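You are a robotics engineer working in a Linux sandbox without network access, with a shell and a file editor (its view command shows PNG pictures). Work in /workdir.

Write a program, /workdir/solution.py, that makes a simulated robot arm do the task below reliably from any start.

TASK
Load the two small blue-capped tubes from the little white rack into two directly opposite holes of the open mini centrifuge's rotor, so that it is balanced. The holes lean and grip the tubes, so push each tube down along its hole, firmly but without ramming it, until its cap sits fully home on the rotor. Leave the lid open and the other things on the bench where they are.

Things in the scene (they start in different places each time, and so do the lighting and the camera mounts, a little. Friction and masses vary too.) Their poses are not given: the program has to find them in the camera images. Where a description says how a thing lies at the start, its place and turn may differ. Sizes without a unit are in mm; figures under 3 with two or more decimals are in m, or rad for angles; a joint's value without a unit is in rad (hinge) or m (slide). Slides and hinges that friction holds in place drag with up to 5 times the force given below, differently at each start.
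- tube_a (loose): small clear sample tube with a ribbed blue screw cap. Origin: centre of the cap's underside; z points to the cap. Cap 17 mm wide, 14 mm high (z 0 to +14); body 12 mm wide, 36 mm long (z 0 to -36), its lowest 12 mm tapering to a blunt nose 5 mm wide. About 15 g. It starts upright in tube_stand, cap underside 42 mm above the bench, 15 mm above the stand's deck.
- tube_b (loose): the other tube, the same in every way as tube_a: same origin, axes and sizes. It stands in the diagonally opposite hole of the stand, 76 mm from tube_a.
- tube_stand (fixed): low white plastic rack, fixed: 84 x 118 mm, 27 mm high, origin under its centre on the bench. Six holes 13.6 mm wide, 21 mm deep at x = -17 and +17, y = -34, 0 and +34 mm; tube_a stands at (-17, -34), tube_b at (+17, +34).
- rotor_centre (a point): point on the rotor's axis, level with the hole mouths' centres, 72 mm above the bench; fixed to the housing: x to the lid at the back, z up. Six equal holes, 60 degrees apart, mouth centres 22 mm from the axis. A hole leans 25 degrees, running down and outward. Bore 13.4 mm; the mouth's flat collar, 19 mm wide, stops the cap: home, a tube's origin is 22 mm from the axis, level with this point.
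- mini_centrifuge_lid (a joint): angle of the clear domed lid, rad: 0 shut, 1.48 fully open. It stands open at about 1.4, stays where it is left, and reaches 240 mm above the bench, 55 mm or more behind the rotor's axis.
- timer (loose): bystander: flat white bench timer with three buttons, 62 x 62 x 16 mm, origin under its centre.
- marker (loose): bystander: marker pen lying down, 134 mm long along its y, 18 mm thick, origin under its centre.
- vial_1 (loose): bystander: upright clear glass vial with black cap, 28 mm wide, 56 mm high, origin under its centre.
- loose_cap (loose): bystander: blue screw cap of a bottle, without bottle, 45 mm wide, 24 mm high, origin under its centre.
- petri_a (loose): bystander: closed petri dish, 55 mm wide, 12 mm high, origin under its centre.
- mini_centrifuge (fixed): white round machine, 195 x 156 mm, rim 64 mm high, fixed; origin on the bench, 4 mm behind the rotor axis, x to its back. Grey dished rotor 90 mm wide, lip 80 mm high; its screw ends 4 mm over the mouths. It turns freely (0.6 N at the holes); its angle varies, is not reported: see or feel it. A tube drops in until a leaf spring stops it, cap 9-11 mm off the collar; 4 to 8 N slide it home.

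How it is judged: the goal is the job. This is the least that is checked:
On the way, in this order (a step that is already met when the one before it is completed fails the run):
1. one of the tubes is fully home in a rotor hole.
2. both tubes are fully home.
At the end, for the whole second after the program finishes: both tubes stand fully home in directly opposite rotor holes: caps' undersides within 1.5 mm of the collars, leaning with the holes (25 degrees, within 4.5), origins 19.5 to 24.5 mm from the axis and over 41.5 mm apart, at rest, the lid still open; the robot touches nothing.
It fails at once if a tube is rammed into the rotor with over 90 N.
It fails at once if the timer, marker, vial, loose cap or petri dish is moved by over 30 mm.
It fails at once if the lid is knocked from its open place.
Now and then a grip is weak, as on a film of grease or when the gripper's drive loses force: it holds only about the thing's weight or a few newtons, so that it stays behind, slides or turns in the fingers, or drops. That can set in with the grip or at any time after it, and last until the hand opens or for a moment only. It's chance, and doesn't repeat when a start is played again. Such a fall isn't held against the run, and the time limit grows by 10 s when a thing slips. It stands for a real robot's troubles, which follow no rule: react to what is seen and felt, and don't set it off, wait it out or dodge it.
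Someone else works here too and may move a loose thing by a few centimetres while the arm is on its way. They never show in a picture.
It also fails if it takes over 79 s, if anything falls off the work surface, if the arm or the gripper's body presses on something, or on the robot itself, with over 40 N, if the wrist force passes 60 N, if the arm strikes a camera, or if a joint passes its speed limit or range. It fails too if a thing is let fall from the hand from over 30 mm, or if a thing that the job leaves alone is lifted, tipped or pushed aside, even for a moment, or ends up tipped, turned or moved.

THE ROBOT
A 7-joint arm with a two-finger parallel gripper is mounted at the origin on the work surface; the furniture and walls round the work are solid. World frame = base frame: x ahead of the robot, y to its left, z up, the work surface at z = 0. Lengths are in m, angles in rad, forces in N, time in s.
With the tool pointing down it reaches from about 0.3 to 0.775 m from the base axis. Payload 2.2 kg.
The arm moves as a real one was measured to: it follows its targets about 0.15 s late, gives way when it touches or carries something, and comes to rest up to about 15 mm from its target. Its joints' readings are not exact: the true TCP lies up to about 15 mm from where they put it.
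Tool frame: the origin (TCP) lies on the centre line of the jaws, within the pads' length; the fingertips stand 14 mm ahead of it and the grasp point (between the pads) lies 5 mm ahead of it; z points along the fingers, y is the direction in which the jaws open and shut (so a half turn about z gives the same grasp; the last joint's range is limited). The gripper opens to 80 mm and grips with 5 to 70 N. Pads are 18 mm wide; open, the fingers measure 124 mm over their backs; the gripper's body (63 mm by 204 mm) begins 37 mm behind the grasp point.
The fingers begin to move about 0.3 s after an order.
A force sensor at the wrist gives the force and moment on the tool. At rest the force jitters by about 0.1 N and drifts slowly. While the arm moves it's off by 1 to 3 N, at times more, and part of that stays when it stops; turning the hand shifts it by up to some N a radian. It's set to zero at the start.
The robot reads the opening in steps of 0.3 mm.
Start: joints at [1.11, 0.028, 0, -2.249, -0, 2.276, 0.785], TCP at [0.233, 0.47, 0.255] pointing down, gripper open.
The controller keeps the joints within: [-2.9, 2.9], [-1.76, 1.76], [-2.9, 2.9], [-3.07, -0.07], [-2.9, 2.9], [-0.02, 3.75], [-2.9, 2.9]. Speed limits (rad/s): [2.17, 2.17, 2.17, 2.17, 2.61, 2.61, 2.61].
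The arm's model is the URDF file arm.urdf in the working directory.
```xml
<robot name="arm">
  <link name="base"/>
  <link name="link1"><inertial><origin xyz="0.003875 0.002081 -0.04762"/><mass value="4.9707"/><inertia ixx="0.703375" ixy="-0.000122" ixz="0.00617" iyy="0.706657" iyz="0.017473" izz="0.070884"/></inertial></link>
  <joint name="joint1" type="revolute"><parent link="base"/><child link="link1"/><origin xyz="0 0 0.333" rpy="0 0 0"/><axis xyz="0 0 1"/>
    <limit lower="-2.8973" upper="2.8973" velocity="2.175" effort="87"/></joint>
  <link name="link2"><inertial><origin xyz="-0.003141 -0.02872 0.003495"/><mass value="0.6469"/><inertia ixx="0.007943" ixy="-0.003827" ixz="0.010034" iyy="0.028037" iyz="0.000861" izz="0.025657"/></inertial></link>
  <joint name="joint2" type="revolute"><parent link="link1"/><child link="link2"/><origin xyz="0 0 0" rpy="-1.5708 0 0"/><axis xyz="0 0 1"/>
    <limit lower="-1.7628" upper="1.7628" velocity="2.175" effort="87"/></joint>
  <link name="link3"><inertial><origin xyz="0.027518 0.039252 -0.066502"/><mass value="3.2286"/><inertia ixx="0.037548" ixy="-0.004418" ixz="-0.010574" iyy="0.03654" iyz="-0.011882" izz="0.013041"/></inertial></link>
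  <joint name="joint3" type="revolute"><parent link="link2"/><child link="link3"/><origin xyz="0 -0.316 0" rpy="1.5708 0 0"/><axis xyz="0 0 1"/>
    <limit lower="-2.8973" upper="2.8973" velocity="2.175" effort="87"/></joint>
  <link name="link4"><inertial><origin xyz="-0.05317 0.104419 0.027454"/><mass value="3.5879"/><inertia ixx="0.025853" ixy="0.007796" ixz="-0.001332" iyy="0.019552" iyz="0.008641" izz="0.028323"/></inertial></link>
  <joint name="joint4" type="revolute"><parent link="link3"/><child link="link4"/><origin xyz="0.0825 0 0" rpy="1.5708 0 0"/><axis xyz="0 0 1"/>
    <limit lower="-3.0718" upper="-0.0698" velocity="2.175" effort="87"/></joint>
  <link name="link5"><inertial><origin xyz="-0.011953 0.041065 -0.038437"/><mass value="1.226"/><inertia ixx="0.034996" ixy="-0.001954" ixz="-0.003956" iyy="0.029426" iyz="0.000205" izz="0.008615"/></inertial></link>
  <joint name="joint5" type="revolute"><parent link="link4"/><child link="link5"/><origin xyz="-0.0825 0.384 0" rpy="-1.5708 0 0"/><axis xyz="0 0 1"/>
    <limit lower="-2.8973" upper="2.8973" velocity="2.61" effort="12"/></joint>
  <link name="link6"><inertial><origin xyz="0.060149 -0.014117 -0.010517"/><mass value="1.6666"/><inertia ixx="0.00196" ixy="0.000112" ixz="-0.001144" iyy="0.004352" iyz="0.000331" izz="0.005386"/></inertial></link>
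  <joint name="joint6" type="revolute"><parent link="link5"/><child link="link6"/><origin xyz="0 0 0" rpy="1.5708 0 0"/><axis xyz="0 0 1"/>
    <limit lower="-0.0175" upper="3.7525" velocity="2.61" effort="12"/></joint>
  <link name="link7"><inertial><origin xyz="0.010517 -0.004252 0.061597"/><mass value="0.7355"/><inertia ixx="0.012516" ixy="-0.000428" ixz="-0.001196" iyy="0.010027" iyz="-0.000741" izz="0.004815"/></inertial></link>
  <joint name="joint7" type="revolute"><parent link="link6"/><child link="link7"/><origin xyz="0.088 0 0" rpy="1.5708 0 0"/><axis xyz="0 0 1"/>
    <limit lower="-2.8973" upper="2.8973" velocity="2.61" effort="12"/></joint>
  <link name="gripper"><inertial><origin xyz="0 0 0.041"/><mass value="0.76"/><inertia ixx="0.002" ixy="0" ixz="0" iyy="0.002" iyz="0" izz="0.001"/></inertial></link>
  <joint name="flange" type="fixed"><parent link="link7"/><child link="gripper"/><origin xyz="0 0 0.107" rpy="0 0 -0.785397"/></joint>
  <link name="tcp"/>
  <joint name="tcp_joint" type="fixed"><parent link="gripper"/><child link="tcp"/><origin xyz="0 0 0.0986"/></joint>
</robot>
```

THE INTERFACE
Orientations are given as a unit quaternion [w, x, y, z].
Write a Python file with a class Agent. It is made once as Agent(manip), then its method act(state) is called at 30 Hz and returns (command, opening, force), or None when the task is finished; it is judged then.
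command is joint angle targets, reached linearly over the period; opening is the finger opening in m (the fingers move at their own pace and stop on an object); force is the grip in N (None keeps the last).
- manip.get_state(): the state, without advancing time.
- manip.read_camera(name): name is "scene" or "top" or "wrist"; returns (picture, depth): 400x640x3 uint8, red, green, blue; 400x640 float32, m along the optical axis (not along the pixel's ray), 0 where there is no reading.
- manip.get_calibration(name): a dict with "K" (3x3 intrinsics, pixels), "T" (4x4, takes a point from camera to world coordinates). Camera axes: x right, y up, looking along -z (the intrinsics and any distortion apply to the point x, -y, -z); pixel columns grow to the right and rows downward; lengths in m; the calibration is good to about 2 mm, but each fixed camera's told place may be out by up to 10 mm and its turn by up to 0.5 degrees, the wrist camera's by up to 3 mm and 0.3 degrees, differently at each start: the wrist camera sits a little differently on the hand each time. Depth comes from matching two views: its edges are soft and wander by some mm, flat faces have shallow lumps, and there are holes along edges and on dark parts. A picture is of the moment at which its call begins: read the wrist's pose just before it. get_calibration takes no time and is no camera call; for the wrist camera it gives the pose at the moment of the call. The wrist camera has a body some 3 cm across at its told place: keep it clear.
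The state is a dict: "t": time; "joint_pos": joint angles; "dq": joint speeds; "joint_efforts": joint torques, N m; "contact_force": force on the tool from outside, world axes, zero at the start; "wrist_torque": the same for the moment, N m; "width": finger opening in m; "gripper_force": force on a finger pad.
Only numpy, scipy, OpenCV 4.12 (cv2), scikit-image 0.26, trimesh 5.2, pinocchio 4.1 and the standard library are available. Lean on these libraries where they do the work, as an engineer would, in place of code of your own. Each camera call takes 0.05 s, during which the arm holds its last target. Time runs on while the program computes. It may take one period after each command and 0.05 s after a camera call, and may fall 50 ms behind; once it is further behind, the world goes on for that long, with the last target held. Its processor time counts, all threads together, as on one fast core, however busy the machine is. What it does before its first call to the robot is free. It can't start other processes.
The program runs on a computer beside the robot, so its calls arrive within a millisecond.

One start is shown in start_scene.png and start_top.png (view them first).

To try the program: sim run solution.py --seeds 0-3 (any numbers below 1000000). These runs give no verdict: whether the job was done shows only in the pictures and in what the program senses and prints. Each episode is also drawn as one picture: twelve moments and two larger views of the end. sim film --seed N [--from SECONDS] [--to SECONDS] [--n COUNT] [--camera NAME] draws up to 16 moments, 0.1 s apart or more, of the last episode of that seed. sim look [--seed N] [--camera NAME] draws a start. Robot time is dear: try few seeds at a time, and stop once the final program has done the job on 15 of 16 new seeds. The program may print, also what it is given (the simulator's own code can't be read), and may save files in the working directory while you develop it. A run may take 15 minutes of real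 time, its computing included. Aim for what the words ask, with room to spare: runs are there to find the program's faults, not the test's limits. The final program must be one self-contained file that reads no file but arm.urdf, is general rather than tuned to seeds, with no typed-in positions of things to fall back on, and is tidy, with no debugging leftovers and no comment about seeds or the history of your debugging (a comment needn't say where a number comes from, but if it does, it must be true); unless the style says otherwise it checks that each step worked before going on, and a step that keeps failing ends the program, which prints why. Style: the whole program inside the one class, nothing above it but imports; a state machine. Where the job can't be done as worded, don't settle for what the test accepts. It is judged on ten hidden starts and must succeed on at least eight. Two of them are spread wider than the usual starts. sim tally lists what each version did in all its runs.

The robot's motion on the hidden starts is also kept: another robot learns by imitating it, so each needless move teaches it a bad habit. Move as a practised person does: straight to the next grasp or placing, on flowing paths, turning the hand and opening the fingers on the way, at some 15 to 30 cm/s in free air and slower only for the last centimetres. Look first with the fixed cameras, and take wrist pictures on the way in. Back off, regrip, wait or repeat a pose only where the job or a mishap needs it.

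View /workdir/start_scene.png

View /workdir/start_top.png

```bash
cd /workdir; ls -la; sim --help; sim run --help; sim look --help; sim film --help; nproc; python -V
```

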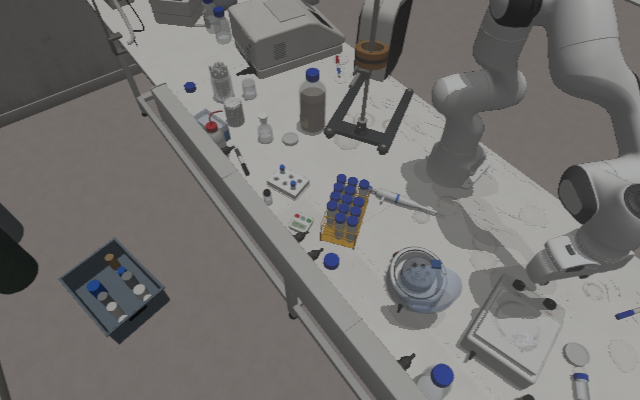

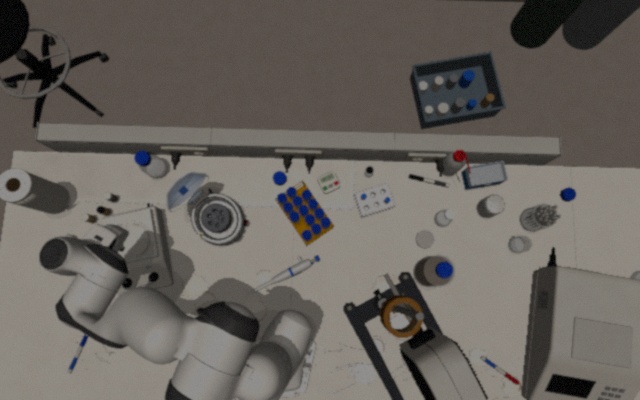

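```text
total 696
drwxr-xr-x  3 agent agent   4096 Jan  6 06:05 .
drwxr-xr-x 23 root  root    4096 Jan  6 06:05 ..
-rw-r--r--  1 agent agent   3571 Jan  1  1970 arm.urdf
drwxr-xr-x  2 agent agent   4096 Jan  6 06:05 pics
-rw-r--r--  1 agent agent 303104 Jan  1  1970 start_scene.png
-rw-r--r--  1 agent agent 391105 Jan  1  1970 start_top.png
usage: sim [-h] {run,look,film,tally} ...

positional arguments:
  {run,look,film,tally}

options:
  -h, --help            show this help message and exit
usage: sim run [-h] [--seeds SEEDS] [--film] program

positional arguments:
  program

options:
  -h, --help     show this help message and exit
  --seeds SEEDS
  --film
usage: sim look [-h] [--seed SEED] [--camera CAMERA]

options:
  -h, --help       show this help message and exit
  --seed SEED
  --camera CAMERA
usage: sim film [-h] [--seed SEED] [--from START] [--to STOP] [--n N]
                [--camera CAMERA]

options:
  -h, --help       show this help message and exit
  --seed SEED
  --from START
  --to STOP
  --n N
  --camera CAMERA
4
Python 3.13.15
```

```bash
cd /workdir; mkdir -p dev data; cat > dev/probe0.py <<'E'
import numpy as np, pickle, time, os
class Agent:
    def __init__(s, m):
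        s.m=m
    def act(s, st):
        d={'state':st}
        for n in ('scene','top','wrist'):
            c=s.m.get_calibration(n); i,z=s.m.read_camera(n); d[n]=(i,z,c)
        k=str(int(abs(d['top'][2]['T'][0,3])*1e7))
        pickle.dump(d,open('/workdir/data/start_%s.pkl'%k,'wb'))
        print(k); 
        print(st)
        for n in ('scene','top','wrist'): print(n,d[n][2])
        return None
E
time sim run dev/probe0.py --seeds 0-7 | head -150; ls data pics
```

```text
seed 0: ran (1.45 s)
  peaks (forces smoothed over 0.04 s; joint_speed as a share of its limit): {'wrist_N': 0.05, 'joint_speed': 0.0}
  printed:
    1897459
    {'t': 0.0, 'joint_pos': array([ 1.10989307e+00,  3.11624212e-02,  1.12749730e-04, -2.24830400e+00,
           -4.77598877e-06,  2.27637935e+00,  7.85412666e-01]), 'dq': array([-0.00304578, -0.00125107, -0.00213082,  0.00050958,  0.00178321,
            0.0046709 ,  0.00053377]), 'joint_efforts': array([-1.72847314e-02, -3.00404595e+01,  4.62168240e-02,  2.12814990e+01,
            4.70619517e-01,  2.38700757e+00, -8.86762348e-02]), 'contact_force': array([0., 0., 0.]), 'wrist_torque': array([-0.00170309, -0.00110162, -0.00256172]), 'gripper_force': 0.0, 'width': 0.08063999999999999}
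    scene {'K': array([[422.06152334,   0.        , 312.08182774],
           [  0.        , 422.06152334, 202.46242062],
           [  0.        ,   0.        ,   1.        ]]), 'T': array([[-0.76839659, -0.51201434,  0.38393749,  0.89921528],
           [ 0.63992994, -0.60768039,  0.47033415,  0.4578131 ],
           [-0.00750655,  0.60709625,  0.79459285,  1.05508285],
           [ 0.        ,  0.        ,  0.        ,  1.        ]])}
    top {'K': array([[495.23391525,   0.        , 325.76459981],
           [  0.        , 495.23391525, 198.30539164],
           [  0.        ,   0.        ,   1.        ]]), 'T': array([[-2.50717371e-04,  9.84043650e-01, -1.77927044e-01,
             1.89745983e-01],
           [-9.99998397e-01,  6.87615328e-05,  1.78939250e-03,
            -9.50775118e-02],
           [ 1.77307487e-03,  1.77927207e-01,  9.84042055e-01,
             1.58261770e+00],
           [ 0.00000000e+00,  0.00000000e+00,  0.00000000e+00,
             1.00000000e+00]])}
    wrist {'K': array([[328.13414157,   0.        , 316.7452659 ],
           [  0.        , 328.13414157, 200.72401621],
           [  0.        ,   0.        ,   1.        ]]), 'T': array([[ 8.95432162e-01,  4.11940426e-01,  1.68838176e-01,
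             2.66575086e-01],
           [-4.45197815e-01,  8.28869647e-01,  3.38783137e-01,
             5.45917689e-01],
           [-3.86369244e-04, -3.78523704e-01,  9.25591517e-01,
             3.30669420e-01],
           [ 0.00000000e+00,  0.00000000e+00,  0.00000000e+00,
             1.00000000e+00]])}
seed 1: ran (1.45 s)
  peaks (forces smoothed over 0.04 s; joint_speed as a share of its limit): {'wrist_N': 0.05, 'joint_speed': 0.0}
  printed:
    1845751
    {'t': 0.0, 'joint_pos': array([ 1.10990117e+00,  3.11698468e-02,  1.01450094e-04, -2.24831206e+00,
           -2.48713623e-06,  2.27640078e+00,  7.85396651e-01]), 'dq': array([-0.0026021 , -0.00012429,  0.0036578 ,  0.00313435,  0.00216406,
            0.00236787,  0.00140302]), 'joint_efforts': array([-1.48289516e-02, -3.00221861e+01,  5.50014818e-02,  2.13032514e+01,
            4.86897171e-01,  2.39402581e+00, -8.89623461e-02]), 'contact_force': array([0., 0., 0.]), 'wrist_torque': array([ 0.00252793, -0.00578379,  0.00171119]), 'gripper_force': 0.0, 'width': 0.08063999999999999}
    scene {'K': array([[422.06152334,   0.        , 312.08182774],
           [  0.        , 422.06152334, 202.46242062],
           [  0.        ,   0.        ,   1.        ]]), 'T': array([[-7.95533503e-01, -4.89726345e-01,  3.56783623e-01,
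             9.17116845e-01],
           [ 6.05909377e-01, -6.43497091e-01,  4.67744931e-01,
             4.77366327e-01],
           [ 5.22207845e-04,  5.88285306e-01,  8.08653279e-01,
             1.05392115e+00],
           [ 0.00000000e+00,  0.00000000e+00,  0.00000000e+00,
             1.00000000e+00]])}
    top {'K': array([[495.23391525,   0.        , 325.76459981],
           [  0.        , 495.23391525, 198.30539164],
           [  0.        ,   0.        ,   1.        ]]), 'T': array([[-1.89408010e-02,  9.87337452e-01, -1.57499213e-01,
             1.84575108e-01],
           [-9.99820515e-01, -1.87718774e-02,  2.56016397e-03,
            -1.04258169e-01],
           [-4.28810159e-04,  1.57519436e-01,  9.87515794e-01,
             1.57495797e+00],
           [ 0.00000000e+00,  0.00000000e+00,  0.00000000e+00,
             1.00000000e+00]])}
    wrist {'K': array([[328.13414157,   0.        , 316.7452659 ],
           [  0.        , 328.13414157, 200.72401621],
           [  0.        ,   0.        ,   1.        ]]), 'T': array([[ 8.95432162e-01,  4.11940426e-01,  1.68838176e-01,
             2.66572863e-01],
           [-4.45197815e-01,  8.28869647e-01,  3.38783137e-01,
             5.45918679e-01],
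           [-3.86369244e-04, -3.78523704e-01,  9.25591517e-01,
             3.30666880e-01],
           [ 0.00000000e+00,  0.00000000e+00,  0.00000000e+00,
             1.00000000e+00]])}
seed 2: ran (1.45 s)
  peaks (forces smoothed over 0.04 s; joint_speed as a share of its limit): {'wrist_N': 0.05, 'joint_speed': 0.0}
  printed:
    1743535
    {'t': 0.0, 'joint_pos': array([ 1.10991208e+00,  3.11701241e-02,  1.06661285e-04, -2.24830475e+00,
           -1.13024459e-05,  2.27640728e+00,  7.85402051e-01]), 'dq': array([ 0.00187965,  0.00108627,  0.0022002 , -0.00170236,  0.00178952,
            0.00081974,  0.00046514]), 'joint_efforts': array([-1.76143893e-02, -3.00389590e+01,  2.76905395e-02,  2.12812997e+01,
            4.75625692e-01,  2.38824775e+00, -1.08441734e-01]), 'contact_force': array([0., 0., 0.]), 'wrist_torque': array([ 0.00063665,  0.00332145, -0.00180899]), 'gripper_force': 0.0, 'width': 0.08063999999999999}
    scene {'K': array([[422.06152334,   0.        , 312.08182774],
           [  0.        , 422.06152334, 202.46242062],
           [  0.        ,   0.        ,   1.        ]]), 'T': array([[-0.79712178, -0.48281658,  0.36260862,  0.89326854],
           [ 0.60376916, -0.64501311,  0.46842383,  0.46073605],
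           [ 0.00772452,  0.59232274,  0.80566376,  1.05970915],
           [ 0.        ,  0.        ,  0.        ,  1.        ]])}
    top {'K': array([[495.23391525,   0.        , 325.76459981],
           [  0.        , 495.23391525, 198.30539164],
           [  0.        ,   0.        ,   1.        ]]), 'T': array([[-0.02965342,  0.98387748, -0.17636831,  0.1743536 ],
           [-0.99952065, -0.0307574 , -0.00352844, -0.11369566],
           [-0.00889619,  0.17617914,  0.98431792,  1.60829594],
           [ 0.        ,  0.        ,  0.        ,  1.        ]])}
    wrist {'K': array([[328.13414157,   0.        , 316.7452659 ],
           [  0.        , 328.13414157, 200.72401621],
           [  0.        ,   0.        ,   1.        ]]), 'T': array([[ 8.95432162e-01,  4.11940426e-01,  1.68838176e-01,
             2.66570999e-01],
           [-4.45197815e-01,  8.28869647e-01,  3.38783137e-01,
             5.45921300e-01],
           [-3.86369244e-04, -3.78523704e-01,  9.25591517e-01,
             3.30663729e-01],
           [ 0.00000000e+00,  0.00000000e+00,  0.00000000e+00,
             1.00000000e+00]])}
seed 3: ran (1.45 s)
  peaks (forces smoothed over 0.04 s; joint_speed as a share of its limit): {'wrist_N': 0.05, 'joint_speed': 0.0}
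  printed:
    1891384
    {'t': 0.0, 'joint_pos': array([ 1.10990422e+00,  3.11686662e-02,  9.85685706e-05, -2.24830567e+00,
            8.41794935e-06,  2.27639651e+00,  7.85404606e-01]), 'dq': array([ 2.95903007e-04,  1.68508069e-03, -2.16815129e-04, -9.95928522e-04,
            3.19569888e-04, -1.78125539e-03,  6.94714788e-05]), 'joint_efforts': array([ 9.37807637e-04, -3.00311556e+01,  3.72308457e-02,  2.12646115e+01,
            4.75150618e-01,  2.39885405e+00, -8.51486232e-02]), 'contact_force': array([0., 0., 0.]), 'wrist_torque': array([-0.00168245, -0.00233891, -0.0035766 ]), 'gripper_force': 0.0, 'width': 0.08063999999999999}
    scene {'K': array([[422.06152334,   0.        , 312.08182774],
           [  0.        , 422.06152334, 202.46242062],
           [  0.        ,   0.        ,   1.        ]]), 'T': array([[-0.79162862, -0.48547535,  0.3709957 ,  0.90412305],
           [ 0.61093408, -0.63801292,  0.46872068,  0.47331555],
           [ 0.00914771,  0.59770662,  0.80166272,  1.06426271],
           [ 0.        ,  0.        ,  0.        ,  1.        ]])}
    top {'K': array([[495.23391525,   0.        , 325.76459981],
           [  0.        , 495.23391525, 198.30539164],
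           [  0.        ,   0.        ,   1.        ]]), 'T': array([[-1.21876552e-02,  9.86489846e-01, -1.63368433e-01,
             1.89138471e-01],
           [-9.99924331e-01, -1.22969212e-02,  3.42447270e-04,
            -1.13872761e-01],
           [-1.67110799e-03,  1.63360245e-01,  9.86565070e-01,
             1.60236901e+00],
           [ 0.00000000e+00,  0.00000000e+00,  0.00000000e+00,
             1.00000000e+00]])}
    wrist {'K': array([[328.13414157,   0.        , 316.7452659 ],
           [  0.        , 328.13414157, 200.72401621],
           [  0.        ,   0.        ,   1.        ]]), 'T': array([[ 8.95432162e-01,  4.11940426e-01,  1.68838176e-01,
             2.66574275e-01],
           [-4.45197815e-01,  8.28869647e-01,  3.38783137e-01,
             5.45919432e-01],
           [-3.86369244e-04, -3.78523704e-01,  9.25591517e-01,
             3.30667688e-01],
           [ 0.00000000e+00,  0.00000000e+00,  0.00000000e+00,
             1.00000000e+00]])}
seed 4: ran (1.45 s)
  peaks (forces smoothed over 0.04 s; joint_speed as a share of its limit): {'wrist_N': 0.05, 'joint_speed': 0.0}
  printed:
    1875854
    {'t': 0.0, 'joint_pos': array([ 1.10990308e+00,  3.11701879e-02,  1.04373281e-04, -2.24829918e+00,
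           -7.96961358e-07,  2.27639596e+00,  7.85387023e-01]), 'dq': array([-8.88940835e-04, -1.34184471e-03, -1.01097292e-03,  1.22514009e-03,
            1.48322772e-03, -5.42938855e-04,  6.16047896e-05]), 'joint_efforts': array([-1.10566861e-02, -3.00537477e+01,  3.05531765e-02,  2.12846508e+01,
            4.66837852e-01,  2.41230423e+00, -1.12868447e-01]), 'contact_force': array([0., 0., 0.]), 'wrist_torque': array([ 0.00664323, -0.00477145,  0.00713407]), 'gripper_force': 0.0, 'width': 0.08063999999999999}
    scene {'K': array([[422.06152334,   0.        , 312.08182774],
           [  0.        , 422.06152334, 202.46242062],
           [  0.        ,   0.        ,   1.        ]]), 'T': array([[-0.80461193, -0.47318048,  0.35874765,  0.91018379],
           [ 0.59376738, -0.64756267,  0.47760118,  0.48291279],
           [ 0.00632003,  0.59729626,  0.80199578,  1.07915503],
           [ 0.        ,  0.        ,  0.        ,  1.        ]])}
data:
start_1632612.pkl
start_1692725.pkl
start_1743535.pkl
start_1845751.pkl
start_1848894.pkl
start_1875854.pkl
start_1891384.pkl
start_1897459.pkl

pics:

real	0m47.487s
user	0m0.092s
sys	0m0.021s
```

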